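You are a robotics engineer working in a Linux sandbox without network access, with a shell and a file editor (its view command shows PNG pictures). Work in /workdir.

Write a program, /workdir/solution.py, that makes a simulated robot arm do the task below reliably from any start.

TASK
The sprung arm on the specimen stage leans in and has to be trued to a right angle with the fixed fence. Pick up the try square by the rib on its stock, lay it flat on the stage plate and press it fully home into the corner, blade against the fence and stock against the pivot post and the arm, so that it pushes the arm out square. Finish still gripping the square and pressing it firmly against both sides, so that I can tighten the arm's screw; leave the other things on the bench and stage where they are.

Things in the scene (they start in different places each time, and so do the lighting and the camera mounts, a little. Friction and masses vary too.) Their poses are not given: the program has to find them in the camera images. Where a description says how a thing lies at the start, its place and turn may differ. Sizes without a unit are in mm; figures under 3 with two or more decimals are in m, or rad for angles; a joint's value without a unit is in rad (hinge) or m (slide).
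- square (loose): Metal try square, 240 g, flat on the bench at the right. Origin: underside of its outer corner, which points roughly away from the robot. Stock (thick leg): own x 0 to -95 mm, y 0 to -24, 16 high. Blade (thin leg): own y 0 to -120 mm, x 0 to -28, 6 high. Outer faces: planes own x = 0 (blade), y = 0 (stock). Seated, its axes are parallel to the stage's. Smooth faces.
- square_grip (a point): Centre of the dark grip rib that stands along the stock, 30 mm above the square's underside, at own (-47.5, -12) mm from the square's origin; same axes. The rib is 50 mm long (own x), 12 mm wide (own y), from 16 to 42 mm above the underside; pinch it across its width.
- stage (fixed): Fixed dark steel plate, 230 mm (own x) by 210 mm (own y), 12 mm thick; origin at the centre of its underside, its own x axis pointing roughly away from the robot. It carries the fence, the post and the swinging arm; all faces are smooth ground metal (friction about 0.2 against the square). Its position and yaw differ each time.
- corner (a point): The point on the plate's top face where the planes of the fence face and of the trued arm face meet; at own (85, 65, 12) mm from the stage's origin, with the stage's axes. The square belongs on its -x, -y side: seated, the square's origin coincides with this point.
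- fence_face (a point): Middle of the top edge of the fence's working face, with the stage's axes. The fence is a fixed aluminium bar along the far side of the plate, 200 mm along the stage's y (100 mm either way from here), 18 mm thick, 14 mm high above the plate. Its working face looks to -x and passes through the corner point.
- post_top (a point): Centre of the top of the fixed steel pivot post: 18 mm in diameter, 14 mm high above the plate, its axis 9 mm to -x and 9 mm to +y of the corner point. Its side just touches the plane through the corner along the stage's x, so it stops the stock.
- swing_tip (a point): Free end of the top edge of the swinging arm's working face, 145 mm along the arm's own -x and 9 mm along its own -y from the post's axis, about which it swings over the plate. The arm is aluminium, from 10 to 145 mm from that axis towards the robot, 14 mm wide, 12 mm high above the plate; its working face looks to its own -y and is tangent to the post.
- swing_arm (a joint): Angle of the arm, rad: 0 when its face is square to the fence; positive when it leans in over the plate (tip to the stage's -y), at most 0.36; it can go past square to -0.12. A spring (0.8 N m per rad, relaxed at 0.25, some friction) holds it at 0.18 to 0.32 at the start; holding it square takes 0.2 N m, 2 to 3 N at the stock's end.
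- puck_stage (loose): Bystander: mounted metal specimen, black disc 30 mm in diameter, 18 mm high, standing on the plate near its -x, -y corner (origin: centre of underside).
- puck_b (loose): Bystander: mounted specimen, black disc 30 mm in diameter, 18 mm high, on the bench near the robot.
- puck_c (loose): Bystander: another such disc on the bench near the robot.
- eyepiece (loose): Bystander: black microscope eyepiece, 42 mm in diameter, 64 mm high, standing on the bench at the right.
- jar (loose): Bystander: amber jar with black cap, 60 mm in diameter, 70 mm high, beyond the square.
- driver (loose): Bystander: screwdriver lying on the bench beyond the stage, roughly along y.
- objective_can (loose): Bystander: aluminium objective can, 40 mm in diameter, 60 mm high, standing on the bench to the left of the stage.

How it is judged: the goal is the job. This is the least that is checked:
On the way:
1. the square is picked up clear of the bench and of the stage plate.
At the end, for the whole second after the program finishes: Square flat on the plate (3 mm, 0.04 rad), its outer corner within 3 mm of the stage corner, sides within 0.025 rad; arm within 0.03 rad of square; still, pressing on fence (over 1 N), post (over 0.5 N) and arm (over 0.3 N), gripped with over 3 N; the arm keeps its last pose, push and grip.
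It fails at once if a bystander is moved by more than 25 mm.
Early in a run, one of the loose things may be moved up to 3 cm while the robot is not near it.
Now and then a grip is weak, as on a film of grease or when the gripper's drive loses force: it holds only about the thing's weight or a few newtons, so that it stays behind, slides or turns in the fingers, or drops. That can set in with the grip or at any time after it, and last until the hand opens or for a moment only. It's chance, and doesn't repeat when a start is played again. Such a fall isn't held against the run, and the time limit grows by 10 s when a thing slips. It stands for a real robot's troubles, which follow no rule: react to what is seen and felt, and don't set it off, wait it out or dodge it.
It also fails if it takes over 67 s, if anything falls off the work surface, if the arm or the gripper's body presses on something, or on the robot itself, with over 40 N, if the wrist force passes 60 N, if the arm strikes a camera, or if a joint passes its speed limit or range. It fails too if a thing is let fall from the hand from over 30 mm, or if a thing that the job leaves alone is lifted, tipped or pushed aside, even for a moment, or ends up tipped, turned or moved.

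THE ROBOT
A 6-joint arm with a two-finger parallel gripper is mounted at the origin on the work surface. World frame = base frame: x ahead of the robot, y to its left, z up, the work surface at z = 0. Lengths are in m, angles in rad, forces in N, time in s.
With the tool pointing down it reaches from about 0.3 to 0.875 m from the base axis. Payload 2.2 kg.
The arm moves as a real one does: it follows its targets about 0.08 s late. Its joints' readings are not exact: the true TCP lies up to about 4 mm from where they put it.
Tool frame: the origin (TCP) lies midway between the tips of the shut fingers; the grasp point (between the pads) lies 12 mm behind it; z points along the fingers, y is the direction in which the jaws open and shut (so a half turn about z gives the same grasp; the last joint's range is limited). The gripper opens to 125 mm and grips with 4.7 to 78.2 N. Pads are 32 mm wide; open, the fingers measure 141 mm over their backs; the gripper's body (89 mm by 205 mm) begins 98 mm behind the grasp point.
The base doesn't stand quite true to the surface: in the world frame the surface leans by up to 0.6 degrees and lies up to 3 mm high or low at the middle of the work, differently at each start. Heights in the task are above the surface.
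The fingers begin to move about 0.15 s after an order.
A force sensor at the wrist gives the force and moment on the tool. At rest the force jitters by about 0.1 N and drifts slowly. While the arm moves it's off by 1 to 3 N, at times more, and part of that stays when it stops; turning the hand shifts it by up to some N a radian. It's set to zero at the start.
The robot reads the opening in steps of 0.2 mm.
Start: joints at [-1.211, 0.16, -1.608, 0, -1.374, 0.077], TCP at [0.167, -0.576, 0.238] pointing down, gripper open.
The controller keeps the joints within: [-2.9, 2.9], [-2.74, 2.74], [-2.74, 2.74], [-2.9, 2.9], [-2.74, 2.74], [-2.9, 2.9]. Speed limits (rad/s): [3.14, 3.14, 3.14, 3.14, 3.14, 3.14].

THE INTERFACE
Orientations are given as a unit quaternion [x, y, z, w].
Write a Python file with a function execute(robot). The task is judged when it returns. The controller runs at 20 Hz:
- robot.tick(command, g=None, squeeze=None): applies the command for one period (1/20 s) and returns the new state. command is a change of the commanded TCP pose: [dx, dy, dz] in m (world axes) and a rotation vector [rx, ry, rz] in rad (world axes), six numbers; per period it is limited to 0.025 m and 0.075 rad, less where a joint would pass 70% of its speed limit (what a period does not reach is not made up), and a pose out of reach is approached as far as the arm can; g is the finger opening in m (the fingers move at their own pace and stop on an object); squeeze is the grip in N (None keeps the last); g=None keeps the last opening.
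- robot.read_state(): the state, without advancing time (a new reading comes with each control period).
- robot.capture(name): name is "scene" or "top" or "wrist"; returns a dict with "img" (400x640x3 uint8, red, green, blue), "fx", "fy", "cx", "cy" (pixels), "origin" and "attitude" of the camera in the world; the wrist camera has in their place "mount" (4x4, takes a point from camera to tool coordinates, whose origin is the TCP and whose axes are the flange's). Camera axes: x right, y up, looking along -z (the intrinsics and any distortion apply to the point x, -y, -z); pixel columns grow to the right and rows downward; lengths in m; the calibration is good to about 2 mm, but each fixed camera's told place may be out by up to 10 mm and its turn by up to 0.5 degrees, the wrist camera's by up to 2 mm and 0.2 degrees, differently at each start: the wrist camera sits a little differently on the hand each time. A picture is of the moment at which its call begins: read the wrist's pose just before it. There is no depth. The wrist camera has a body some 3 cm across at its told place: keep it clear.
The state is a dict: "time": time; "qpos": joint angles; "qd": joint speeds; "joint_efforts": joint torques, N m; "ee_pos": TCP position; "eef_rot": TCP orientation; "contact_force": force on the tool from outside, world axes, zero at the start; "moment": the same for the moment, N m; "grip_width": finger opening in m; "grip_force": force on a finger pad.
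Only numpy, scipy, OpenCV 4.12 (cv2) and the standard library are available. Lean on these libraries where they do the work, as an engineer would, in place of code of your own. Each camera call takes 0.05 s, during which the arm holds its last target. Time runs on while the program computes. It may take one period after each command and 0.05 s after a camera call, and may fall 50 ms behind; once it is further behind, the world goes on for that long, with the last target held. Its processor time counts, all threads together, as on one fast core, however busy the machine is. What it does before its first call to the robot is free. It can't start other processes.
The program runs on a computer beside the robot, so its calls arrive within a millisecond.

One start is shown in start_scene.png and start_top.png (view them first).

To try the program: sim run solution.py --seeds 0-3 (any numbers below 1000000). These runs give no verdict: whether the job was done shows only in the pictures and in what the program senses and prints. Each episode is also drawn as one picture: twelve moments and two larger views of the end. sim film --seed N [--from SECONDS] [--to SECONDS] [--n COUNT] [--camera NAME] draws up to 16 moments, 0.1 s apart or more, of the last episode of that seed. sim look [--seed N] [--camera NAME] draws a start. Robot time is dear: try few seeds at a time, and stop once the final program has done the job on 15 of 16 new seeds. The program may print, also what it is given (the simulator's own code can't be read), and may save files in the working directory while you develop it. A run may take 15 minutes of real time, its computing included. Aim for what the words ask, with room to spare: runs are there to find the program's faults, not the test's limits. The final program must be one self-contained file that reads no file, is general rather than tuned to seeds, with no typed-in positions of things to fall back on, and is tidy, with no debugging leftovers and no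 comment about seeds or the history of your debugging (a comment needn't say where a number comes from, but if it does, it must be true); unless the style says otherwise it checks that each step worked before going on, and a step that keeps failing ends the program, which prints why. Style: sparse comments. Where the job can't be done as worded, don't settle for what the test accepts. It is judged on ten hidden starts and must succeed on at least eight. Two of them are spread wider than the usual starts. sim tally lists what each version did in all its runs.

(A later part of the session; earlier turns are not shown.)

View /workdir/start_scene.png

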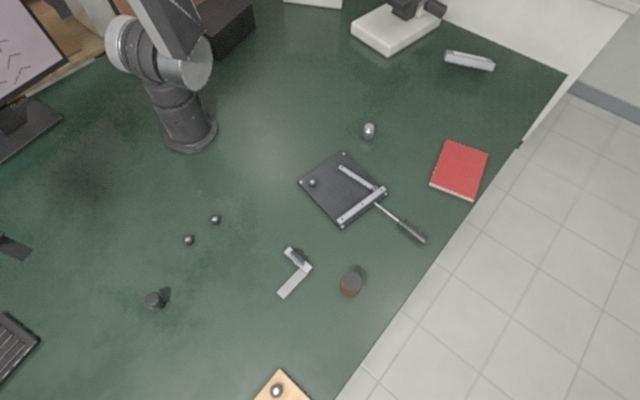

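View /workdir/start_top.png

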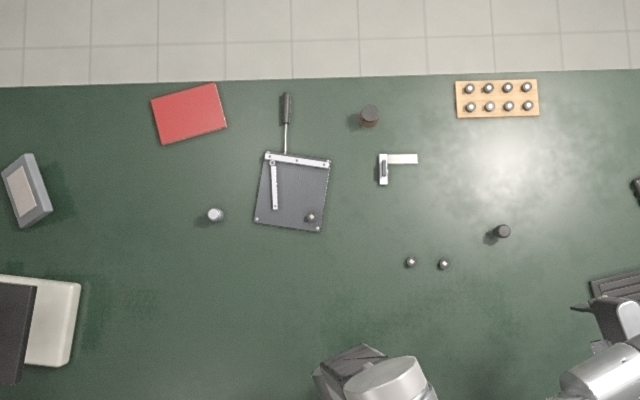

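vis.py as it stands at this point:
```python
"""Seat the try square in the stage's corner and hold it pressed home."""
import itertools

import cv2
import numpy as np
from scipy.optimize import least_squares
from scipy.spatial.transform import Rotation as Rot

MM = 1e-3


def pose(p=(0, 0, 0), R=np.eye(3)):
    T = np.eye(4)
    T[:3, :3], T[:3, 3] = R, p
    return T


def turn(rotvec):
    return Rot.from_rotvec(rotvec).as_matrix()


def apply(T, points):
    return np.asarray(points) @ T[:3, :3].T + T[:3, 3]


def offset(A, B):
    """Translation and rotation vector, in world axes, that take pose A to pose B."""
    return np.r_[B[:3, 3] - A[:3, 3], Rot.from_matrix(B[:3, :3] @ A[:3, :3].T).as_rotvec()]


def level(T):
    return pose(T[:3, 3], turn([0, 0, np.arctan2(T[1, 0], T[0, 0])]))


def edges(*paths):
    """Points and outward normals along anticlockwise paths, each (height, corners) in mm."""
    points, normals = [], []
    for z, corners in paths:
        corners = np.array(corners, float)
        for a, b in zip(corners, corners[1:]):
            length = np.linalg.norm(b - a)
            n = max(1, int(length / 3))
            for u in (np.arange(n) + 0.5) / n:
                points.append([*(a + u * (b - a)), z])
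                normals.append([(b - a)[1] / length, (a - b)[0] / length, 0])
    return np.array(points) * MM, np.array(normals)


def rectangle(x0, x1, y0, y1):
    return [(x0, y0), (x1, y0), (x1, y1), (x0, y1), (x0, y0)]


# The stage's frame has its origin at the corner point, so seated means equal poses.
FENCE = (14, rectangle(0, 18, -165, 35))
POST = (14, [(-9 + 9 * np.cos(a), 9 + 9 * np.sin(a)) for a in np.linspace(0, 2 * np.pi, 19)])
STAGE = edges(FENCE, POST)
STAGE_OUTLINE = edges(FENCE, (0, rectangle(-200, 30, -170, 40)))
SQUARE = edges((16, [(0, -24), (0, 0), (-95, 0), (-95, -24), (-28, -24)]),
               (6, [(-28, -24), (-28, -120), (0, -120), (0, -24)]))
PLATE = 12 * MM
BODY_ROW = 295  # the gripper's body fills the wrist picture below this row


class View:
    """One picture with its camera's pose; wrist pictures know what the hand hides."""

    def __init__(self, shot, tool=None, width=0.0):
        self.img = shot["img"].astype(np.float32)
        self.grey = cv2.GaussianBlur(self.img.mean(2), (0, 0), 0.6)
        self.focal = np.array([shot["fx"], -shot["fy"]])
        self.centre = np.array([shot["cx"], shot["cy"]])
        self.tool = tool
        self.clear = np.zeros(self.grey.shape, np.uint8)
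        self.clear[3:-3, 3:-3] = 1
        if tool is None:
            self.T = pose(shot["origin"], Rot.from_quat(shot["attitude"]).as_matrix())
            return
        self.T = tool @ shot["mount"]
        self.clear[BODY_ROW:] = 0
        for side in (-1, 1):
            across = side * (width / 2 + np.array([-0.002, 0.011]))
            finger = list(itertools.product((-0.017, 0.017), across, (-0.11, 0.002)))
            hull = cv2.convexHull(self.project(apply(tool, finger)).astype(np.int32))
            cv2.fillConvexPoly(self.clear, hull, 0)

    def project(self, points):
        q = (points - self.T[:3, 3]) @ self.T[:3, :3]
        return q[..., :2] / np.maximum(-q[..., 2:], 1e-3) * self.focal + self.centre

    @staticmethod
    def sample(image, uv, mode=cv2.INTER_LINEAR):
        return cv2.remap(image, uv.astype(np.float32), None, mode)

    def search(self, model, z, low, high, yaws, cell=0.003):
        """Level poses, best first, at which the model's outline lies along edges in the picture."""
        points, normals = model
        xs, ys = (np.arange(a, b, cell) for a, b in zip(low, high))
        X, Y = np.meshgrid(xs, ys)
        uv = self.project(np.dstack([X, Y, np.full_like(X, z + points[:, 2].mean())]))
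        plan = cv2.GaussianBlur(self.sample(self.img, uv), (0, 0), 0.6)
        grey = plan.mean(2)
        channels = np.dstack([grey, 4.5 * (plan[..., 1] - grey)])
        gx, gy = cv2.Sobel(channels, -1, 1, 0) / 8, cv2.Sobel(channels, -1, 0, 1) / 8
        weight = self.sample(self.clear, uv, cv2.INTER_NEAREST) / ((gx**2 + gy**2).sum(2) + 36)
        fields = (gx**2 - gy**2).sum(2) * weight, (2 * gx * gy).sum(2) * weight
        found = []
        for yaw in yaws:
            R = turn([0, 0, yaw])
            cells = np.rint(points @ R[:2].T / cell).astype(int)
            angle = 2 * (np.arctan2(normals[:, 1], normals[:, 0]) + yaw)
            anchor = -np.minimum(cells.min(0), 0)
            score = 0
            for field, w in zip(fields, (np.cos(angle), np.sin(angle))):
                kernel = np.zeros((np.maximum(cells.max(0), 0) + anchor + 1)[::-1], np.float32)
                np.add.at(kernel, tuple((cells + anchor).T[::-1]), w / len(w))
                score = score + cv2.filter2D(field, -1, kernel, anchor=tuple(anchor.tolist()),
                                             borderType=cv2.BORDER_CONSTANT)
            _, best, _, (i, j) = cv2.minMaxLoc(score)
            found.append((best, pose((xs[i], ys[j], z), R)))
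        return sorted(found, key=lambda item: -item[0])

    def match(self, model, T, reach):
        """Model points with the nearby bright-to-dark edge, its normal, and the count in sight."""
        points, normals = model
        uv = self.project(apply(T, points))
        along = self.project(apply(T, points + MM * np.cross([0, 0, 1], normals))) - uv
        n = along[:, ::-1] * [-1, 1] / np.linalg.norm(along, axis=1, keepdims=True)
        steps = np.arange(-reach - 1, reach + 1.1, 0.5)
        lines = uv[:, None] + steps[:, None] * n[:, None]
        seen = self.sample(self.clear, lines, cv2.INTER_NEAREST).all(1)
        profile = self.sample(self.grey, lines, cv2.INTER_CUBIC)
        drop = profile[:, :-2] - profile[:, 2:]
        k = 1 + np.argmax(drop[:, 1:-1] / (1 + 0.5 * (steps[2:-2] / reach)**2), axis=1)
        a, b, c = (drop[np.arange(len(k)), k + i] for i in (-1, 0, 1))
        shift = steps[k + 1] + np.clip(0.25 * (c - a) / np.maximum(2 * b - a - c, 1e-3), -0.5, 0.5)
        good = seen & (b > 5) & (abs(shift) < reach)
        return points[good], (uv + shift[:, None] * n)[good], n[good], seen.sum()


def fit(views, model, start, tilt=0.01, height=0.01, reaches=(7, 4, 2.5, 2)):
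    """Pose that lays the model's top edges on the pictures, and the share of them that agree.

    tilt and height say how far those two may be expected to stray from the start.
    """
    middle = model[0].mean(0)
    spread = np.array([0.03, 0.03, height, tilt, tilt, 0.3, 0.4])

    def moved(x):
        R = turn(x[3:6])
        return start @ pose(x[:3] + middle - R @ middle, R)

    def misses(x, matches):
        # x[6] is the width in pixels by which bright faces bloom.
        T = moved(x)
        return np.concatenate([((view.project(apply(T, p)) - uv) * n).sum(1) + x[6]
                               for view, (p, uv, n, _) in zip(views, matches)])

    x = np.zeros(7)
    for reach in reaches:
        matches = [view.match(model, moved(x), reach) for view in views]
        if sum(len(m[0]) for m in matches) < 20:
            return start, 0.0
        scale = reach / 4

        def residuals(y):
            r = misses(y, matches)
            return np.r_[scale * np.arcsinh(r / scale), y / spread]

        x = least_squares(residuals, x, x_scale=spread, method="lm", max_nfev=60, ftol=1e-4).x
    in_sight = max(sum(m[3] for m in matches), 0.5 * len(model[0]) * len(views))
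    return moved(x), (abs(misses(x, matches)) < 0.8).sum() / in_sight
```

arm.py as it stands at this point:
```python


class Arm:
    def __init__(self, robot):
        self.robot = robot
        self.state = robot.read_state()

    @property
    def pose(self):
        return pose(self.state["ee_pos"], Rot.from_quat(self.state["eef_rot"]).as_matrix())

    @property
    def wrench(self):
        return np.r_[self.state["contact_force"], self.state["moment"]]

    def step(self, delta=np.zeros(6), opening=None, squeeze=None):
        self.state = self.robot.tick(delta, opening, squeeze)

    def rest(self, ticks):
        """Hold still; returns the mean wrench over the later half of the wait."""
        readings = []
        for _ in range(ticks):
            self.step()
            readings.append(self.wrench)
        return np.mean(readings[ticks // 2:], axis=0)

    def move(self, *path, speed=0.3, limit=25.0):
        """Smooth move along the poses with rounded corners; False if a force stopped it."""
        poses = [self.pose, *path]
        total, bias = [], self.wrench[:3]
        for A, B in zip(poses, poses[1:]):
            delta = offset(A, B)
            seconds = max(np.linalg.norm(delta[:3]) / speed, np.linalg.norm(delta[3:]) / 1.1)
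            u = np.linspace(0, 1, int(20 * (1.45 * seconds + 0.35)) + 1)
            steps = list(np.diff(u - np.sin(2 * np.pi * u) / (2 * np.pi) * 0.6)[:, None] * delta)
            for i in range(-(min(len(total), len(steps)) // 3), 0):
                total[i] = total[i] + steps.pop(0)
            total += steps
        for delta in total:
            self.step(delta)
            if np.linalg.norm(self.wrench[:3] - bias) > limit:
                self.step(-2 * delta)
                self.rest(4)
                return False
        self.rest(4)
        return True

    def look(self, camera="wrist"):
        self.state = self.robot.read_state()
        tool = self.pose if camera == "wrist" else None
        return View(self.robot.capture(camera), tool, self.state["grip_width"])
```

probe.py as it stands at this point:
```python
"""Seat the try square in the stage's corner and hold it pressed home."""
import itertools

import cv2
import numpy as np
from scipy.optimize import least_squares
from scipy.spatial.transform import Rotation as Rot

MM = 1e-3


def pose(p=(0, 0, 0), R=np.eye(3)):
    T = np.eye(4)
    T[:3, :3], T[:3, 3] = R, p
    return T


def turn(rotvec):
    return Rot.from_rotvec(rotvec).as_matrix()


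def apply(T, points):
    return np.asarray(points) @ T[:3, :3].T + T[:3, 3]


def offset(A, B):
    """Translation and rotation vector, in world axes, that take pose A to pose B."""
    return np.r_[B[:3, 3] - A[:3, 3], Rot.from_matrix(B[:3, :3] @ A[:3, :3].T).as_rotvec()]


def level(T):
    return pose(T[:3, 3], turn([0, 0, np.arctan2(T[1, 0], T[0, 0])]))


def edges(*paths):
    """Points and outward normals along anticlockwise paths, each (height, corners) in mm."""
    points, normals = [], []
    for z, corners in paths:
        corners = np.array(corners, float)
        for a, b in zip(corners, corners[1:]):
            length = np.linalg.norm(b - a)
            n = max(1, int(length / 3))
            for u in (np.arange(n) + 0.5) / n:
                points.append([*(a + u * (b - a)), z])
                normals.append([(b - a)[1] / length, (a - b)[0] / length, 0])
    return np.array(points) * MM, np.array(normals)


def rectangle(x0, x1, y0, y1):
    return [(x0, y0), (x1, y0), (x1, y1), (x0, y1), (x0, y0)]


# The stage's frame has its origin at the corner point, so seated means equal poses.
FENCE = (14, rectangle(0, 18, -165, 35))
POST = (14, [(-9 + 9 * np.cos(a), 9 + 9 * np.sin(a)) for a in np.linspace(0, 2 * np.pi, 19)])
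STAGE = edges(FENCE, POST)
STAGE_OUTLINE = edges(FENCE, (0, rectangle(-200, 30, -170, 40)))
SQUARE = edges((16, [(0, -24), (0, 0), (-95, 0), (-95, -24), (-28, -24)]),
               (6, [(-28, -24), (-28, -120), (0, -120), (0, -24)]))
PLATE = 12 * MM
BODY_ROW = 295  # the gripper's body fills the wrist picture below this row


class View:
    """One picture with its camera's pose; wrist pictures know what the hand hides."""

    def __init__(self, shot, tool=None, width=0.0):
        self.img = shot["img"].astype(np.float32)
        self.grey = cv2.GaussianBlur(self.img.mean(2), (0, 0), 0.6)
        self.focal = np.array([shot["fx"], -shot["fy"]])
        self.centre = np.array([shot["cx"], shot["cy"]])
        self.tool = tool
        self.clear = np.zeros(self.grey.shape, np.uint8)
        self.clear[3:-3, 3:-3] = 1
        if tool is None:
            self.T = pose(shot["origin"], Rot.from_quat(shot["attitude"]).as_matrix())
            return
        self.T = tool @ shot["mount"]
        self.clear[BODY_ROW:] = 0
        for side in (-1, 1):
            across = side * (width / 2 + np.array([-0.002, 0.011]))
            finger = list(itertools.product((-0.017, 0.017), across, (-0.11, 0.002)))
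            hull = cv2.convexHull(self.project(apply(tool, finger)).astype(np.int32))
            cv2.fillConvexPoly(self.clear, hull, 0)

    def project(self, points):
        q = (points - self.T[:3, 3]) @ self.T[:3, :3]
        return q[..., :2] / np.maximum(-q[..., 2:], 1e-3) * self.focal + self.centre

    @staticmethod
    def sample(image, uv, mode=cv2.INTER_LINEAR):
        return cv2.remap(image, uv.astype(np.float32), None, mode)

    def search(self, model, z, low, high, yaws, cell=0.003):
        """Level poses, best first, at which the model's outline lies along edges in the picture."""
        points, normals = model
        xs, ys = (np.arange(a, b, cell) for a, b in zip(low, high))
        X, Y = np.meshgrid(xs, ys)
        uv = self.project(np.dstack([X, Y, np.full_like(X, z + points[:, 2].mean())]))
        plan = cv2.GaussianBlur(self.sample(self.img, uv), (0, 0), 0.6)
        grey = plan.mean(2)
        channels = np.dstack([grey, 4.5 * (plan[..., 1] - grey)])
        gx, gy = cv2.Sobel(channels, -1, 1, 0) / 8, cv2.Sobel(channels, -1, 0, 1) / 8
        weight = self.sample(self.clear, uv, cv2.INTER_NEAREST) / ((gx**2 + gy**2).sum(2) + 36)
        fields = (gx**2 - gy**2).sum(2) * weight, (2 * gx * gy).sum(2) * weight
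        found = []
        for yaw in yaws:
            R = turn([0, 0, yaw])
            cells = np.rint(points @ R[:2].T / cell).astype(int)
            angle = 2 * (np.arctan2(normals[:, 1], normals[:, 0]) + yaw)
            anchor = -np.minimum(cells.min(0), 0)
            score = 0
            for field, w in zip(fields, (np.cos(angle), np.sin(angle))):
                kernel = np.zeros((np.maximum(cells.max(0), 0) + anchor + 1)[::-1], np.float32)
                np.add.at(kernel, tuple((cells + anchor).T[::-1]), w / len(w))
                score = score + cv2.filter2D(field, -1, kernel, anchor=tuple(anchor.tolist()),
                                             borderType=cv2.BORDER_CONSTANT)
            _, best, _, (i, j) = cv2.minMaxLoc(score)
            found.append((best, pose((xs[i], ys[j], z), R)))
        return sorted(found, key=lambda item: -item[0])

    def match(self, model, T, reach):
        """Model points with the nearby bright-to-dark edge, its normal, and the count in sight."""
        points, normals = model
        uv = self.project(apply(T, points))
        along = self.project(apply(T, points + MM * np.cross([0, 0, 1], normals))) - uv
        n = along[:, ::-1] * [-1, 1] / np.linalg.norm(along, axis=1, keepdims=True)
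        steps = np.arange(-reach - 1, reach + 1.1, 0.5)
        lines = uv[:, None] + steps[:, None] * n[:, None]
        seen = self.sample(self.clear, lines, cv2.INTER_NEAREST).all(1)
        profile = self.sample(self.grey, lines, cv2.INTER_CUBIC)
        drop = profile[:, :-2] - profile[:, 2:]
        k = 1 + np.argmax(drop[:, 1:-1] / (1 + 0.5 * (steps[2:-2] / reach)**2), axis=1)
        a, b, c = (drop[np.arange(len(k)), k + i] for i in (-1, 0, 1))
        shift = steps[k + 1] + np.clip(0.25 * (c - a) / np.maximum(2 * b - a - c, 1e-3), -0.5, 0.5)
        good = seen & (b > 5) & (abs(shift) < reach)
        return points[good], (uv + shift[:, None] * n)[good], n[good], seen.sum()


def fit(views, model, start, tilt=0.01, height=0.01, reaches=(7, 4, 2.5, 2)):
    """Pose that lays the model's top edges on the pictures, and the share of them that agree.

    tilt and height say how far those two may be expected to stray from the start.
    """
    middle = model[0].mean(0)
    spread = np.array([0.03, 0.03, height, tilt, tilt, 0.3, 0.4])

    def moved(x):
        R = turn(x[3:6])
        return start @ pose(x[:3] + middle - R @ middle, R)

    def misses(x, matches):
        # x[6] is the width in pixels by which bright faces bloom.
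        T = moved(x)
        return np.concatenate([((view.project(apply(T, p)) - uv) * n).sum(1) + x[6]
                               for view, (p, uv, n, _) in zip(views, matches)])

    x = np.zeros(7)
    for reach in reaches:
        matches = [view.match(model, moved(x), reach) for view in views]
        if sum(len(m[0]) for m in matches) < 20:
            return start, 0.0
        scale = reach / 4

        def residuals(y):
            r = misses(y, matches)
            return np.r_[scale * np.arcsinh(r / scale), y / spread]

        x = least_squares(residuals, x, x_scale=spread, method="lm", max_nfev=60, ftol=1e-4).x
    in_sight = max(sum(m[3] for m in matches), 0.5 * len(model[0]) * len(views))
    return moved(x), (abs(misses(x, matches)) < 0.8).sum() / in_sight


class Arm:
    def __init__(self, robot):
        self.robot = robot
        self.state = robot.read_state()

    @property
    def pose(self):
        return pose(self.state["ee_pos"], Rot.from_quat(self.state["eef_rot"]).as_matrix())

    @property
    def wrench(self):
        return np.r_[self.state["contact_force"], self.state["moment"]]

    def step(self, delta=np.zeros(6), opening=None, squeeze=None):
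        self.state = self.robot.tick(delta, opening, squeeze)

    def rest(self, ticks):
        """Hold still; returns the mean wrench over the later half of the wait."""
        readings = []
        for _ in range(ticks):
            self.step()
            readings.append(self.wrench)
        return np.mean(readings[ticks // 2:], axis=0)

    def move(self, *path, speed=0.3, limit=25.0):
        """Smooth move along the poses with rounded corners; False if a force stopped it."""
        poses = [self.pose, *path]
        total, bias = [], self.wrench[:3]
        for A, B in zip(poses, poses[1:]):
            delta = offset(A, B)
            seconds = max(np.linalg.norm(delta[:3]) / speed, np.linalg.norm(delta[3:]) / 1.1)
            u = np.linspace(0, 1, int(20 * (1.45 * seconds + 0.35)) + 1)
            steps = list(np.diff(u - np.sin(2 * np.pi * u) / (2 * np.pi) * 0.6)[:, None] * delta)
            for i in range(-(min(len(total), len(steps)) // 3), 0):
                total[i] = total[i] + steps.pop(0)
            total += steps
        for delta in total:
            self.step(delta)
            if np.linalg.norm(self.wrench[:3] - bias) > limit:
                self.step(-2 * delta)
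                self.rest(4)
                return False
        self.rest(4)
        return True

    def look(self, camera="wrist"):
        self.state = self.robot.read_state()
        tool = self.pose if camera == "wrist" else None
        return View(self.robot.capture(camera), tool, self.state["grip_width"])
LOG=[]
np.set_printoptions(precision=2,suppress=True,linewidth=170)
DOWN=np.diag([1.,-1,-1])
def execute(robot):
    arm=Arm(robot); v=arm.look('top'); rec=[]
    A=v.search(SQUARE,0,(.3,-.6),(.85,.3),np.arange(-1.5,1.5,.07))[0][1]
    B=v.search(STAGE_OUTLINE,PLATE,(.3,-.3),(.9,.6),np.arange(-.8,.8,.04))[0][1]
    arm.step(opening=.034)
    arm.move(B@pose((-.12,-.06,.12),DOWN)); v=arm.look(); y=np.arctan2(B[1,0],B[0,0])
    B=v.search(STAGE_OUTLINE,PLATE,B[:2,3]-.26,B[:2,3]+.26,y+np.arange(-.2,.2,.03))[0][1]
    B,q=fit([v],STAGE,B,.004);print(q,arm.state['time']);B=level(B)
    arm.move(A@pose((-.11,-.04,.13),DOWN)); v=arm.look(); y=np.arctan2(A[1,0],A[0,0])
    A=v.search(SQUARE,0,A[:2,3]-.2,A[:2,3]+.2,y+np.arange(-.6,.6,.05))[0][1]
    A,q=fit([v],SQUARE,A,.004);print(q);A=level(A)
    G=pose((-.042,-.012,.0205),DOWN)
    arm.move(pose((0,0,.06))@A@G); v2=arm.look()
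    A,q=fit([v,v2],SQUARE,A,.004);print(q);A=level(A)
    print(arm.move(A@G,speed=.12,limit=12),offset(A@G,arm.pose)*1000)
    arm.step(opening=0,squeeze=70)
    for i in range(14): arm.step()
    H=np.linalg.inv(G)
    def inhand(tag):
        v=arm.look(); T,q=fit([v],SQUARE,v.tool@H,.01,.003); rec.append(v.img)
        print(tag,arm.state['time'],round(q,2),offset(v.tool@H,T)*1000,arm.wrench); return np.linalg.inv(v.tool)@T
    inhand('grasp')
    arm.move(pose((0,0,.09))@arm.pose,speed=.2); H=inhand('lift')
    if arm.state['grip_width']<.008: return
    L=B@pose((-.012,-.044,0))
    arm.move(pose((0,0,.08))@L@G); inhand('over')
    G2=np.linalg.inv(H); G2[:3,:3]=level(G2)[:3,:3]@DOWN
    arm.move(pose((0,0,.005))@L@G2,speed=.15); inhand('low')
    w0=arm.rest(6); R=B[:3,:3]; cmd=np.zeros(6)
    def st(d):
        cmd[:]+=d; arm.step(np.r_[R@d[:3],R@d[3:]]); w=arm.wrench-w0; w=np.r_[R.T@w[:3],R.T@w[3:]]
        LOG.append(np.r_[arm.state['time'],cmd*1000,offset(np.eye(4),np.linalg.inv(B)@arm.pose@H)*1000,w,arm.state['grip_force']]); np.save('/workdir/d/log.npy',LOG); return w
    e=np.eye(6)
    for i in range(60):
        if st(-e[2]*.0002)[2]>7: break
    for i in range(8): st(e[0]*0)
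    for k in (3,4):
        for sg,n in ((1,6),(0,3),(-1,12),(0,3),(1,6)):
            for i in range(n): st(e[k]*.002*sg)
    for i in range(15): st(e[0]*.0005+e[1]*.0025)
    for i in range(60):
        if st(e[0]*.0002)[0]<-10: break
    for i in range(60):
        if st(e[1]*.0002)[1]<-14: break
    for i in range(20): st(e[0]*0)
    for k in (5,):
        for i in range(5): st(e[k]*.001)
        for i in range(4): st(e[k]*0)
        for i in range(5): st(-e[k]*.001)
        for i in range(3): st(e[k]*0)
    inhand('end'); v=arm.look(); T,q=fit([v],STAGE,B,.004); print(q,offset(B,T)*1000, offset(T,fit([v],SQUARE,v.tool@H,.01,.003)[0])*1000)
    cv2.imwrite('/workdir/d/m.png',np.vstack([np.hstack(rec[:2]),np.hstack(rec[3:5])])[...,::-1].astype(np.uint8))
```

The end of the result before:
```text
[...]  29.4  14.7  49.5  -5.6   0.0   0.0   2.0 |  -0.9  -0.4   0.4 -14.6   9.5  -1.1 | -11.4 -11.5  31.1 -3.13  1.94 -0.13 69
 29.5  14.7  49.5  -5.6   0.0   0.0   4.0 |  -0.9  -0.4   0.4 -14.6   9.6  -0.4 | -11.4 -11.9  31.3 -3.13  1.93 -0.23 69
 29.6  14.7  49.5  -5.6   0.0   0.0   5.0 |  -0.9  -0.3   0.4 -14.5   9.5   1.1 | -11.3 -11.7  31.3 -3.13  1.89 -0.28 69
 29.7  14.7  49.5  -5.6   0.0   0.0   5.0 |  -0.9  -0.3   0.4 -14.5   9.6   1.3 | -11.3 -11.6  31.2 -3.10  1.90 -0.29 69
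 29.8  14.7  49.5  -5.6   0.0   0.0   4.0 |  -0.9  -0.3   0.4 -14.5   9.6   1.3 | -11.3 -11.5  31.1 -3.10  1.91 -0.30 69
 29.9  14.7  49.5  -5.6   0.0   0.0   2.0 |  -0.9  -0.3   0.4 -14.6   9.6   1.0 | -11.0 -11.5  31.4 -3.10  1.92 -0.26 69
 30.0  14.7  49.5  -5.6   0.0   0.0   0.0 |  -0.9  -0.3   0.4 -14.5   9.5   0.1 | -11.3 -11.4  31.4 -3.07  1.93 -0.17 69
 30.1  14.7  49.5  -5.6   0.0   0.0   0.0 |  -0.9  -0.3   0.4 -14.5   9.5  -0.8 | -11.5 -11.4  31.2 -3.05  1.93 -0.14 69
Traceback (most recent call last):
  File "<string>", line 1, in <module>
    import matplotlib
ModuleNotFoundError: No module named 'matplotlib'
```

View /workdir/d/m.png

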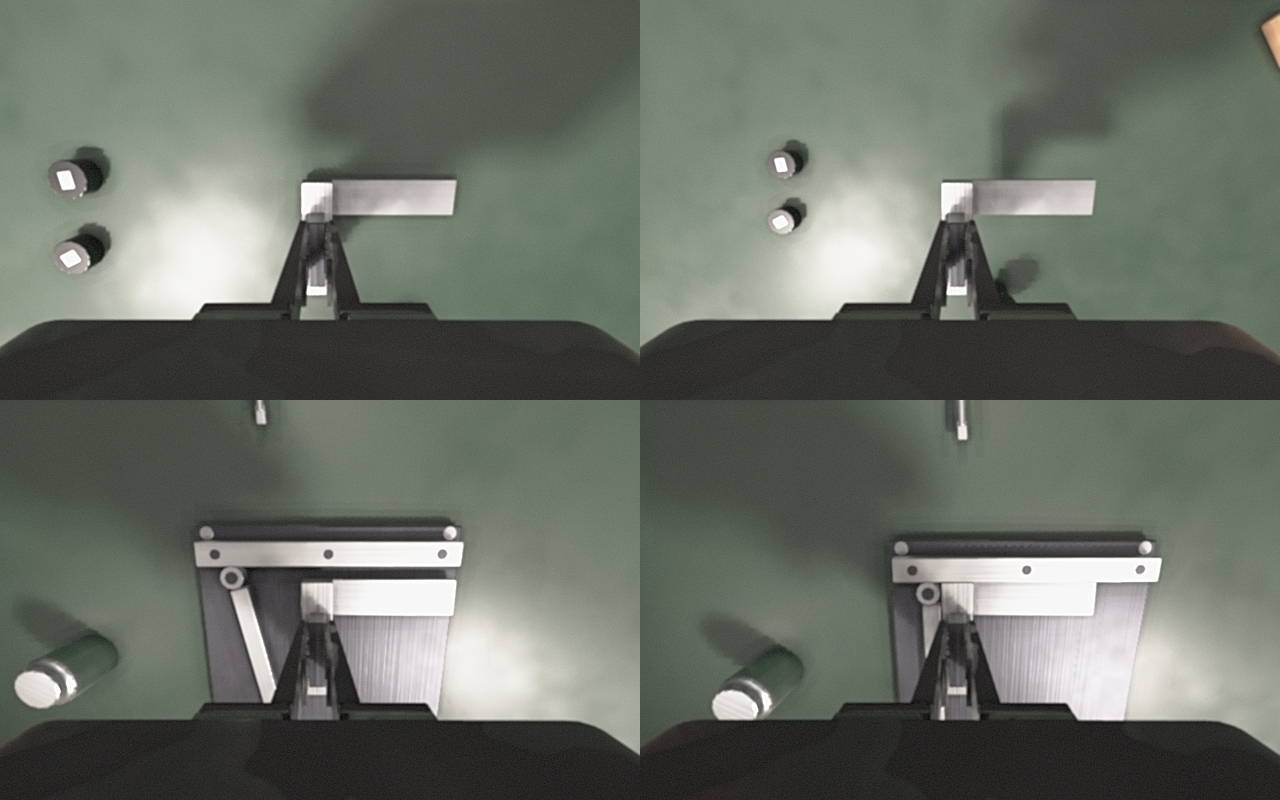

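```bash
cd /workdir; python3 - <<'E'
s=open('vis.py').read()
s=s.replace('''PLATE = 12 * MM
''','''SQUARE_AT_FENCE = edges((16, [(-3, 0), (-95, 0), (-95, -24), (-28, -24)]),
                        (6, [(-28, -24), (-28, -120), (-3, -120)]))
PLATE = 12 * MM
''')
s=s.replace('''below this row
''','''below this row
BENCH = (0.25, -0.6), (0.9, 0.6)

DOWN = np.diag([1.0, -1.0, -1.0])
GRASP = pose((-42 * MM, -12 * MM, 20.5 * MM), DOWN)  # about over the centre of mass
LANDING = pose((-12 * MM, -44 * MM, 0))  # clear of the fence and of the arm at full lean
RIB, OPENING, SQUEEZE = 12 * MM, 32 * MM, 70.0
CARRY_HEIGHT = 90 * MM  # clears the tallest bystander
SENSOR_HEIGHT = 0.25  # of the force sensor above the gripped square's underside
PRESS = np.array([-12.0, -15.0, 8.0])  # reaction wanted from fence, post and arm, plate
YIELD = np.array([0.08, 0.08, 0.025]) * MM  # per N and period
YIELD_TURN = 0.006  # rad per N m and period
ATTEMPTS = 5


class Setback(Exception):
    """A step failed in a way that a fresh grasp may cure."""


class Failure(Exception):
    """The job cannot go on."""
''')
s=s.replace('''def level(T):
    return pose(T[:3, 3], turn([0, 0, np.arctan2(T[1, 0], T[0, 0])]))
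''','''def heading(T):
    return np.arctan2(T[1, 0], T[0, 0])


def level(T):
    return pose(T[:3, 3], turn([0, 0, heading(T)]))


def raised(T, dz):
    return pose((0, 0, dz)) @ T


def rotated(R, six):
    return np.r_[R @ six[:3], R @ six[3:]]
''')
s+='''

class Arm:
    def __init__(self, robot):
        self.robot = robot
        self.state = robot.read_state()

    @property
    def pose(self):
        return pose(self.state["ee_pos"], Rot.from_quat(self.state["eef_rot"]).as_matrix())

    @property
    def wrench(self):
        return np.r_[self.state["contact_force"], self.state["moment"]]

    def has_rib(self):
        return abs(self.state["grip_width"] - RIB) < 2.5 * MM

    def grips_firmly(self):
        return self.has_rib() and self.state["grip_force"] > SQUEEZE / 2

    def step(self, delta=np.zeros(6)):
        self.state = self.robot.tick(delta)

    def rest(self, ticks):
        """Hold still; returns the mean wrench over the later half of the wait."""
        readings = []
        for _ in range(ticks):
            self.step()
            readings.append(self.wrench)
        return np.mean(readings[ticks // 2:], axis=0)

    def fingers(self, opening, wait):
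        self.state = self.robot.tick(np.zeros(6), opening, SQUEEZE)
        for _ in range(wait):
            self.step()

    def glide(self, legs, speed=0.3, limit=20.0, proviso=None):
        """Run the legs with rounded corners; False if a force or the proviso cut them short."""
        plan, bias = [], self.wrench[:3]
        for leg in legs:
            seconds = max(np.linalg.norm(leg[:3]) / speed, np.linalg.norm(leg[3:]) / 1.1)
            u = np.linspace(0, 1, int(20 * (1.45 * seconds + 0.35)) + 1)
            steps = list(np.diff(u - 0.1 * np.sin(2 * np.pi * u))[:, None] * leg)
            for i in range(-(min(len(plan), len(steps)) // 3), 0):
                plan[i] = plan[i] + steps.pop(0)
            plan += steps
        for delta in plan:
            self.step(delta)
            blocked = np.linalg.norm(self.wrench[:3] - bias) > limit
            if blocked or (proviso and not proviso()):
                self.step(-delta if blocked else delta / 2)
                self.rest(5)
                return False
        self.rest(4)
        return True

    def move(self, *path, **options):
        poses = [self.pose, *path]
        return self.glide([offset(A, B) for A, B in zip(poses, poses[1:])], **options)

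    def travel(self, target):
        if not self.move(target):
            raise Failure("the hand met something on its way")

    def look(self, camera="wrist"):
        self.state = self.robot.read_state()
        tool = self.pose if camera == "wrist" else None
        return View(self.robot.capture(camera), tool, self.state["grip_width"])


class Job:
    def __init__(self, robot):
        self.arm = Arm(robot)
        self.stage = None
        self.square = None  # where it was last known to be
        self.held = None  # its pose in the tool frame

    def run(self):
        self.arm.fingers(OPENING, 0)
        self.stage = self.survey("stage", STAGE_OUTLINE, PLATE, np.arange(-0.8, 0.8, 0.04), 0.55)
        self.square = self.survey_square()
        self.find_stage()
        for attempt in range(ATTEMPTS):
            try:
                self.grasp(may_lean=attempt > 0)
                self.carry()
                self.seat()
                return
            except Setback as setback:
                print(f"{self.arm.state['time']:.1f} s: {setback}")
                self.let_go()
        raise Failure(f"the square is not seated after {ATTEMPTS} grasps")

    def survey(self, name, model, z, yaws, sure):
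        """Rough pose from the fixed cameras."""
        found = []
        for camera in ("top", "scene"):
            found.append(self.arm.look(camera).search(model, z, *BENCH, yaws)[0])
            if found[-1][0] > sure:
                break
        score, T = max(found, key=lambda item: item[0])
        if score < 0.35:
            raise Failure(f"the fixed cameras do not show the {name}")
        return T

    def survey_square(self):
        return self.survey("square", SQUARE, 0, np.arange(-1.6, 1.6, 0.07), 0.7)

    def find_stage(self):
        for x, y in ((-0.12, -0.06), (-0.14, 0.04), (-0.14, -0.16)):
            self.arm.travel(self.stage @ pose((x, y, 0.12), DOWN))
            view, at = self.arm.look(), self.stage[:2, 3]
            yaws = heading(self.stage) + np.arange(-0.15, 0.16, 0.03)
            start = view.search(STAGE_OUTLINE, PLATE, at - 0.28, at + 0.28, yaws)[0][1]
            T, agreement = fit([view], STAGE, start, tilt=0.004)
            if agreement > 0.7:
                self.stage = level(T)
                return
        raise Failure("the wrist camera cannot make out the fence")

    def spot_square(self, tilt):
        """The square's pose and the wrist picture it is seen in, or None, near its last place."""
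        bench = self.stage[2, 3] - PLATE
        guess = level(self.square)
        guess[2, 3] = bench
        at, yaws = guess[:2, 3], heading(guess) + np.arange(-0.9, 0.9, 0.05)
        for x, y in ((-0.08, -0.03), (-0.1, 0.06), (-0.1, -0.12)):
            self.arm.travel(guess @ pose((x, y, 0.13), DOWN))
            view = self.arm.look()
            starts = view.search(SQUARE, bench + PLATE / 2, at - 0.24, at + 0.24, yaws)[:4]
            T, agreement = max((fit([view], SQUARE, start, tilt) for _, start in starts),
                               key=lambda item: item[1])
            if agreement > 0.7:
                return T, view
        return None

    def grasp(self, may_lean):
        """Find the square and pinch its rib. After a fall it may lean on the stage."""
        arm, tilt = self.arm, 0.1 if may_lean else 0.004
        sighting = self.spot_square(tilt)
        if sighting is None:
            arm.travel(pose((0.3, -0.45, 0.25), turn([0, 0, -0.5]) @ DOWN))  # out of the picture
            self.square = self.survey_square()
            sighting = self.spot_square(tilt)
        if sighting is None:
            raise Failure("the wrist camera cannot make out the square")
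        self.square, first = sighting
        arm.travel(raised(level(self.square @ pose(GRASP[:3, 3])) @ pose(R=DOWN), 0.06))
        views = [first, arm.look()]
        T, agreement = fit(views, SQUARE, self.square, tilt)
        if agreement > 0.6:
            self.square = T
        target = self.square @ GRASP
        if self.square[2, 2] > np.cos(0.06):
            target = level(target) @ pose(R=DOWN)
        else:
            arm.travel(target @ pose((0, 0, -0.05)))
        if not arm.move(target, speed=0.1, limit=10):
            raise Setback("the fingers met something above the rib")
        arm.fingers(0.0, 8)
        if RIB + 2.5 * MM < arm.state["grip_width"] < OPENING - 3 * MM:  # too deep: on the stock
            arm.fingers(OPENING, 7)
            arm.move(arm.pose @ pose((0, 0, -4 * MM)))
            arm.fingers(0.0, 8)
        if not arm.has_rib():
            raise Setback("the fingers missed the rib")
        self.held = np.linalg.inv(GRASP)
        self.shift_in_hand()

    def shift_in_hand(self, model=SQUARE):
        """Measure the square's pose in the hand anew; returns how far it has moved there."""
        view = self.arm.look()
        before = view.tool @ self.held
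        T, agreement = fit([view], model, before, height=0.005)
        if agreement < 0.5:
            return 0.0
        self.held = np.linalg.inv(view.tool) @ T
        return np.linalg.norm(apply(T, model[0]) - apply(before, model[0]), axis=1).max()

    def holding_at(self, square):
        return square @ np.linalg.inv(self.held)

    def carry(self):
        """Lift the square and bring it to just above the plate."""
        arm, to_stage = self.arm, np.linalg.inv(self.stage)
        outline = apply(to_stage @ self.square, SQUARE[0])[:, :2]
        on_plate = np.all((outline > (-0.2, -0.18)) & (outline < (0.03, 0.04)))
        height = 32 * MM if on_plate else CARRY_HEIGHT - PLATE
        pick = arm.pose
        rise = max(self.stage[2, 3] + height - self.square[2, 3], 25 * MM)
        lifted = arm.move(raised(pick, rise), speed=0.2, proviso=arm.grips_firmly)
        if not lifted or self.shift_in_hand() > 4 * MM:
            if arm.has_rib():
                arm.move(raised(pick, MM), speed=0.1, limit=8)
            raise Setback("the grip gave way in lifting")

        # Come in alongside the fence, so as not to pass over the specimen on the plate.
        landing = self.stage @ LANDING
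        path = [self.holding_at(raised(landing, height))]
        if (to_stage @ self.square)[1, 3] < -0.22:
            path.insert(0, self.holding_at(landing @ pose((0, -0.14, height))))
        arrived = arm.move(*path, proviso=arm.has_rib)
        self.square = arm.pose @ self.held
        if not arm.has_rib():
            raise Setback("the square fell on the way")
        if not arrived:
            raise Failure("the square met something on its way")
        sound = self.shift_in_hand() < 4 * MM and arm.grips_firmly()
        hover = self.holding_at(raised(landing, 5 * MM if sound else MM))
        lowered = arm.move(hover, speed=0.12, limit=10, proviso=arm.has_rib)
        self.square = landing
        if not (sound and lowered):
            raise Setback("the square slipped on the way to the plate")

    def seat(self):
        """Lay the square flat and press it home; on a setback, withdraw it from the sprung arm."""
        self.zero = self.arm.rest(6)
        self.commanded = np.zeros(6)
        self.lay_flat()
        self.commanded = np.zeros(6)
        try:
            self.press_home()
            self.confirm()
        except Setback:
            self.arm.glide([np.r_[0, 0, MM, 0, 0, 0] - self.commanded], speed=0.08, limit=40)
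            raise

    def feel(self):
        """Contact force, its moment about the underside below the TCP, and the square's offset
        from its seat, all in the stage's axes."""
        wrench = rotated(self.stage[:3, :3].T, self.arm.wrench - self.zero)
        force = wrench[:3]
        gap = offset(np.eye(4), np.linalg.inv(self.stage) @ self.arm.pose @ self.held)
        if not self.arm.grips_firmly():
            raise Setback("the grip has gone weak")
        if gap[0] > 5 * MM or gap[1] > 6 * MM or gap[2] < -8 * MM:
            raise Setback("the square slides in the fingers")
        if np.linalg.norm(force) > 36:
            raise Setback("the square is jammed")
        return force, wrench[3:] + np.cross([0, 0, SENSOR_HEIGHT], force), gap

    def nudge(self, shift, twist):
        delta = np.r_[np.clip(shift, -1.2 * MM, 1.2 * MM), np.clip(twist, -0.004, 0.004)]
        delta = rotated(self.stage[:3, :3], delta)
        self.commanded += delta
        self.arm.step(delta)

    def lay_flat(self):
        """Touch down, and tilt the hand until the plate bears between stock and blade."""
        calm = 0
        for _ in range(110):
            force, moment, _ = self.feel()
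            error = force - (0, 0, PRESS[2])
            tipping = (moment - np.cross([0, -0.028, 0], force)) * (1, 1, 0)
            touching = force[2] > 2
            self.nudge(YIELD * error * ((0.5, 0.5, 1) if touching else (0, 0, 2)),
                       YIELD_TURN * tipping * touching)
            calm = calm + 1 if abs(error[2]) < 2.5 and abs(tipping).max() < 0.1 else 0
            if calm >= 4:
                return
        raise Setback("the square does not settle flat")

    def press_home(self):
        # The side force would lift the blade's tip; a little roll keeps it down.
        attitude = np.r_[self.feel()[2][3:5] + (0.006, 0), 0]
        history = []
        for _ in range(170):
            force, moment, gap = self.feel()
            twist = 0.15 * (attitude - gap[3:])
            skew = moment[2] - 0.028 * force[0] - 0.010 * force[1]
            if force[0] < PRESS[0] / 2:
                # Turn until the fence bears along the blade rather than at one end of it.
                twist[2] = YIELD_TURN * skew if abs(gap[5]) < 0.03 else 0
            self.nudge(YIELD * (force - PRESS), twist)
            history.append(np.r_[force - PRESS, skew, gap[:3]])
            recent = np.array(history[-8:])
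            if (len(recent) == 8 and np.all(abs(recent[:, :4].mean(0)) < (1, 1, 1.5, 0.1))
                    and np.ptp(recent[:, 4:], axis=0).max() < 0.25 * MM):
                return
        raise Setback("the pressing force does not settle")

    def confirm(self):
        """With the arm at rest, the square must be seen at home and the push must persist."""
        self.shift_in_hand(SQUARE_AT_FENCE)
        self.arm.rest(4)
        force, _, gap = self.feel()
        if abs(gap[:2]).max() > 3 * MM or abs(gap[5]) > 0.022:
            raise Setback("the square has stopped short of its seat")
        if np.any(force / PRESS < (0.7, 0.7, 0.3)):
            raise Setback("the push does not hold")
        print(f"Square seated: pressing {-force[0]:.0f} N towards the fence and {-force[1]:.0f} N "
              f"towards post and arm, gripped with {self.arm.state['grip_force']:.0f} N.")

    def let_go(self):
        self.arm.fingers(OPENING, 7)
        rise = self.stage[2, 3] + 0.1 - self.arm.pose[2, 3]
        if rise > 0:
            self.arm.travel(raised(self.arm.pose, rise))


def execute(robot):
    try:
        Job(robot).run()
    except Failure as failure:
        print(f"Stopped: {failure}.")
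'''
s=s.replace("""        self.held = None  # its pose in the tool frame
""","""        self.held = None  # its pose in the tool frame
        self.zero = None  # wrist reading just before touching down
        self.commanded = None  # motion ordered since touching down
""")
open('solution.py','w').write(s)
E
cat > dev_tail.py <<'E'

import pickle, os
np.set_printoptions(precision=2,suppress=True,linewidth=170)
_LOG=[];_PIC=[];_N=[]
_fit=fit
def fit(views,model,start,*a,**k):
    T,q=_fit(views,model,start,*a,**k); _N.append('%.2f'%q); return T,q
def _wrap(name):
    f=getattr(Job,name)
    def g(self,*a,**k):
        _N.clear()
        try: r=f(self,*a,**k); return r
        finally:
            print('  %s %.1f'%(name,self.arm.state['time']),' '.join(_N), ('shift %.1f'%(r*1000)) if name=='shift_in_hand' else ''); _N.clear()
    setattr(Job,name,g)
for _n in 'find_stage spot_square grasp shift_in_hand lay_flat press_home'.split(): _wrap(_n)
_feel=Job.feel
def _f(self):
    r=_feel(self); _LOG.append(np.r_[self.arm.state['time'],r[0],r[1],r[2]*1000,self.arm.state['grip_force']]); return r
Job.feel=_f
_look=Arm.look
def _l(self,camera='wrist'):
    v=_look(self,camera); _PIC.append((v.img.astype(np.uint8),v.T,v.focal,v.centre,v.tool,v.clear)); return v
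Arm.look=_l
def execute(robot):
    j=Job(robot)
    try:
        j.run()
        for i in range(2):
            j.arm.rest(10); print('  hold',*[x*k for x,k in zip(j.feel(),(1,1,1000))])
        j.arm.look()
    except (Failure,Setback) as e: print('Stopped',e)
    n=len([f for f in os.listdir('/workdir/d') if f.startswith('e_')])
    pickle.dump((_LOG,_PIC),open('/workdir/d/e_%03d.pkl'%n,'wb')); print('  saved',n)
E
cat > showlog.py <<'E'
import sys,pickle
L,_=pickle.load(open('d/e_%03d.pkl'%int(sys.argv[1]),'rb'))
for r in L[::int(sys.argv[2])]: print('%5.2f'%r[0],'F',' '.join('%5.1f'%v for v in r[1:4]),'M',' '.join('%5.2f'%v for v in r[4:7]),'gap',' '.join('%5.1f'%v for v in r[7:13]),int(r[13]))
E
cat solution.py dev_tail.py > dev.py; sim run dev.py --seeds 0-1; python3 showlog.py 0 3
```

```text
seed 0: ran (25.72 s, 0.67 s of it while the program computed)
  peaks (forces smoothed over 0.04 s; joint_speed as a share of its limit): {'wrist_N': 20.06, 'joint_speed': 0.36}
  printed:
      find_stage 5.2 0.93 
      spot_square 7.8 1.00 1.00 1.00 1.00 
      shift_in_hand 10.7 1.00 shift 1.1
      grasp 10.7  
      shift_in_hand 11.9 0.95 shift 0.6
      shift_in_hand 14.5 0.86 shift 2.3
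      lay_flat 18.0  
      press_home 23.1  
      shift_in_hand 23.1 0.90 shift 2.1
    Square seated: pressing 12 N towards the fence and 15 N towards post and arm, gripped with 70 N.
      hold [-11.89 -15.23   6.88] [-0.89 -0.03 -0.47] [-0.92 -0.56  1.43 18.24  3.61 -0.09]
      hold [-11.8  -15.17   6.89] [-0.9   0.01 -0.48] [-0.92 -0.53  1.43 18.26  3.58 -0.05]
      saved 0
seed 1: ran (25.08 s, 0.68 s of it while the program computed)
  peaks (forces smoothed over 0.04 s; joint_speed as a share of its limit): {'wrist_N': 21.05, 'joint_speed': 0.28}
  printed:
      find_stage 5.8 0.98 
      spot_square 8.1 1.00 1.00 1.00 1.00 
      shift_in_hand 11.0 1.00 shift 1.5
      grasp 11.0  
      shift_in_hand 12.2 0.99 shift 0.6
      shift_in_hand 14.7 0.91 shift 1.4
      lay_flat 18.2  
      press_home 22.5  
      shift_in_hand 22.5 0.90 shift 1.0
    Square seated: pressing 12 N towards the fence and 16 N towards post and arm, gripped with 70 N.
      hold [-11.65 -16.17   7.59] [-0.62  0.07 -0.48] [-0.82  0.05  0.79 10.94 -1.15 -0.41]
      hold [-11.66 -16.06   7.37] [-0.64  0.08 -0.47] [-0.82  0.07  0.79 10.98 -1.14 -0.44]
      saved 1
seed 0 drawn, picture: /workdir/pics/film_7_0.png
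seed 1 drawn, picture: /workdir/pics/film_7_1.png
2 run
16.22 F  -0.2  -0.2  -0.2 M  0.02 -0.04 -0.01 gap -12.1 -43.8   5.1  -0.1   0.2   0.5 69
16.37 F   0.1  -0.3   0.4 M  0.09  0.01  0.00 gap -11.5 -43.3   5.1   0.9  -1.0   0.5 69
16.52 F  -0.4   0.3   0.1 M -0.10 -0.06 -0.00 gap -12.0 -43.7   3.5   0.2  -0.2   0.5 69
16.67 F  -0.2   0.2   0.1 M -0.06 -0.04 -0.01 gap -12.0 -43.7   2.2   0.0  -0.0   0.5 69
16.82 F   0.1   0.2  -0.1 M -0.07  0.02  0.01 gap -12.0 -43.7   0.9  -0.0  -0.0   0.5 69
16.97 F  -0.3  -0.9   4.7 M  0.11  0.20  0.01 gap -11.9 -43.7   0.2  -0.2  -0.1   0.9 69
17.12 F   0.1  -1.4   9.8 M  0.02  0.15  0.02 gap -11.9 -43.3   0.1   1.5   1.3   4.2 69
17.27 F  -1.6  -1.6  12.7 M  0.04 -0.22  0.02 gap -12.0 -43.4  -0.0   6.8   4.8   3.8 70
17.42 F  -0.4  -0.5   7.4 M -0.32 -0.02 -0.04 gap -11.8 -43.1   0.2  13.8   2.6   2.8 70
17.57 F  -0.0   0.0   7.7 M -0.45  0.08 -0.04 gap -11.8 -43.1   0.3  15.3   0.9   2.8 70
17.72 F  -0.6   0.6  10.7 M -0.45  0.03  0.09 gap -11.8 -43.1   0.2  14.6   1.5   1.9 70
17.87 F  -0.5   0.7  10.0 M -0.30  0.00  0.09 gap -11.7 -43.2   0.1  13.2   2.8   0.9 70
18.02 F  -0.8   1.1   9.1 M -0.29 -0.09  0.07 gap -11.7 -43.3   0.2  13.1   2.7   0.1 70
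18.12 F  -1.5  -0.3  10.1 M -0.26 -0.11  0.03 gap -11.7 -43.4   0.1  12.1   3.5  -0.2 70
18.27 F  -1.3  -1.7  10.0 M -0.21 -0.13 -0.05 gap  -9.3 -41.6   0.1  11.4   3.9  -0.9 70
18.42 F  -1.7  -2.1  10.3 M -0.35 -0.31 -0.08 gap  -7.4 -39.0   0.1  13.4   4.3  -0.2 70
18.57 F  -1.9  -1.7  10.4 M -0.55 -0.31 -0.08 gap  -5.2 -36.2   0.2  15.4   4.3  -0.2 70
18.72 F  -1.3  -1.7   9.7 M -0.66 -0.13 -0.08 gap  -2.6 -33.3   0.3  16.9   3.8  -0.4 70
18.87 F  -3.3  -3.0  12.1 M -0.74 -0.22 -0.28 gap  -0.5 -30.6   0.3  17.3   4.1  -1.9 70
19.02 F  -5.8  -5.2  14.7 M -0.51 -0.32 -0.70 gap   0.3 -28.7   0.2  16.2   7.1  -6.6 70
19.17 F  -7.7  -5.7  15.7 M -0.53 -0.34 -0.71 gap   0.4 -27.2   0.1  15.5   8.5  -7.7 70
19.32 F  -7.3  -5.5  12.6 M -0.52 -0.36 -0.29 gap   0.4 -25.5   0.2  15.8   7.9 -10.7 70
19.47 F  -8.1  -5.7  12.5 M -0.54 -0.38 -0.19 gap   0.4 -23.7   0.2  16.1   7.7 -11.4 70
19.62 F  -8.8  -5.7  13.3 M -0.71 -0.25 -0.24 gap   0.5 -22.0   0.3  16.3   7.8 -11.1 70
19.77 F  -9.6  -6.4  13.0 M -0.61 -0.20 -0.30 gap   0.4 -20.3   0.3  16.5   7.2 -10.6 70
19.92 F  -9.9  -6.6  12.0 M -0.61 -0.17 -0.35 gap   0.4 -18.5   0.3  17.0   6.3 -10.3 70
20.07 F -10.1  -6.5  11.2 M -0.69 -0.09 -0.33 gap   0.4 -16.9   0.3  17.3   5.6 -10.3 70
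20.22 F -11.0  -6.9  11.4 M -0.67 -0.19 -0.33 gap   0.4 -15.1   0.4  17.5   5.2 -10.3 70
20.37 F -10.9  -7.3  11.0 M -0.63 -0.09 -0.38 gap   0.4 -13.4   0.4  17.7   4.7 -10.1 70
20.52 F -11.2  -7.3  10.5 M -0.67 -0.11 -0.35 gap   0.4 -11.7   0.4  17.8   4.4 -10.1 70
20.67 F -11.0  -7.0   9.8 M -0.79  0.02 -0.37 gap   0.4 -10.1   0.5  17.9   4.2 -10.1 70
20.82 F -11.7  -7.6  10.3 M -0.73 -0.07 -0.37 gap   0.4  -8.4   0.5  18.0   4.0 -10.1 70
20.97 F -11.1  -7.7   9.3 M -0.70  0.04 -0.40 gap   0.4  -6.8   0.5  18.2   3.7  -9.9 70
21.12 F -11.5  -7.4   9.6 M -0.84  0.03 -0.37 gap   0.4  -5.2   0.5  18.3   3.5  -9.9 70
21.27 F -11.8  -7.7  10.3 M -0.84  0.06 -0.40 gap   0.4  -3.5   0.5  18.4   3.4  -9.9 70
21.42 F -12.3  -7.8  10.1 M -0.87  0.00 -0.40 gap   0.4  -1.9   0.6  18.6   3.2  -9.8 70
21.57 F -11.7  -7.6   8.9 M -0.95  0.10 -0.42 gap   0.4  -0.2   0.6  18.9   2.8  -9.7 70
21.72 F -12.0 -12.0  11.5 M -0.66  0.09 -0.46 gap   0.3  -0.1   0.5  16.2   3.3  -9.6 70
21.87 F -11.7 -12.9  11.3 M -0.62  0.05 -0.46 gap   0.3  -0.1   0.5  15.6   3.4  -9.6 70
22.02 F -11.8 -12.9  11.1 M -0.60  0.05 -0.46 gap   0.3  -0.1   0.5  15.6   3.4  -9.6 70
22.17 F -11.6 -13.4  11.2 M -0.61 -0.01 -0.46 gap   0.3  -0.1   0.5  15.8   3.5  -9.5 70
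22.32 F -11.0 -13.8  11.2 M -0.66 -0.01 -0.49 gap   0.3  -0.1   0.5  15.9   3.6  -9.4 70
22.47 F -10.4 -14.6   9.5 M -0.66 -0.02 -0.47 gap   0.3  -0.1   0.5  16.3   3.5  -9.4 70
22.62 F -10.1 -15.4   9.5 M -0.70  0.01 -0.49 gap   0.3  -0.1   0.5  16.5   3.5  -9.3 70
22.77 F -10.6 -15.5   9.0 M -0.73 -0.01 -0.46 gap   0.3  -0.1   0.5  17.2   3.7  -9.5 70
22.92 F -11.2 -15.1   8.5 M -0.82 -0.02 -0.43 gap   0.3  -0.0   0.5  18.1   4.0  -9.6 70
23.07 F -11.8 -15.4   8.0 M -0.82 -0.05 -0.44 gap   0.3  -0.0   0.5  18.4   4.0  -9.4 70
24.37 F -11.8 -15.2   6.9 M -0.90  0.01 -0.48 gap  -0.9  -0.5   1.4  18.3   3.6  -0.0 70
```

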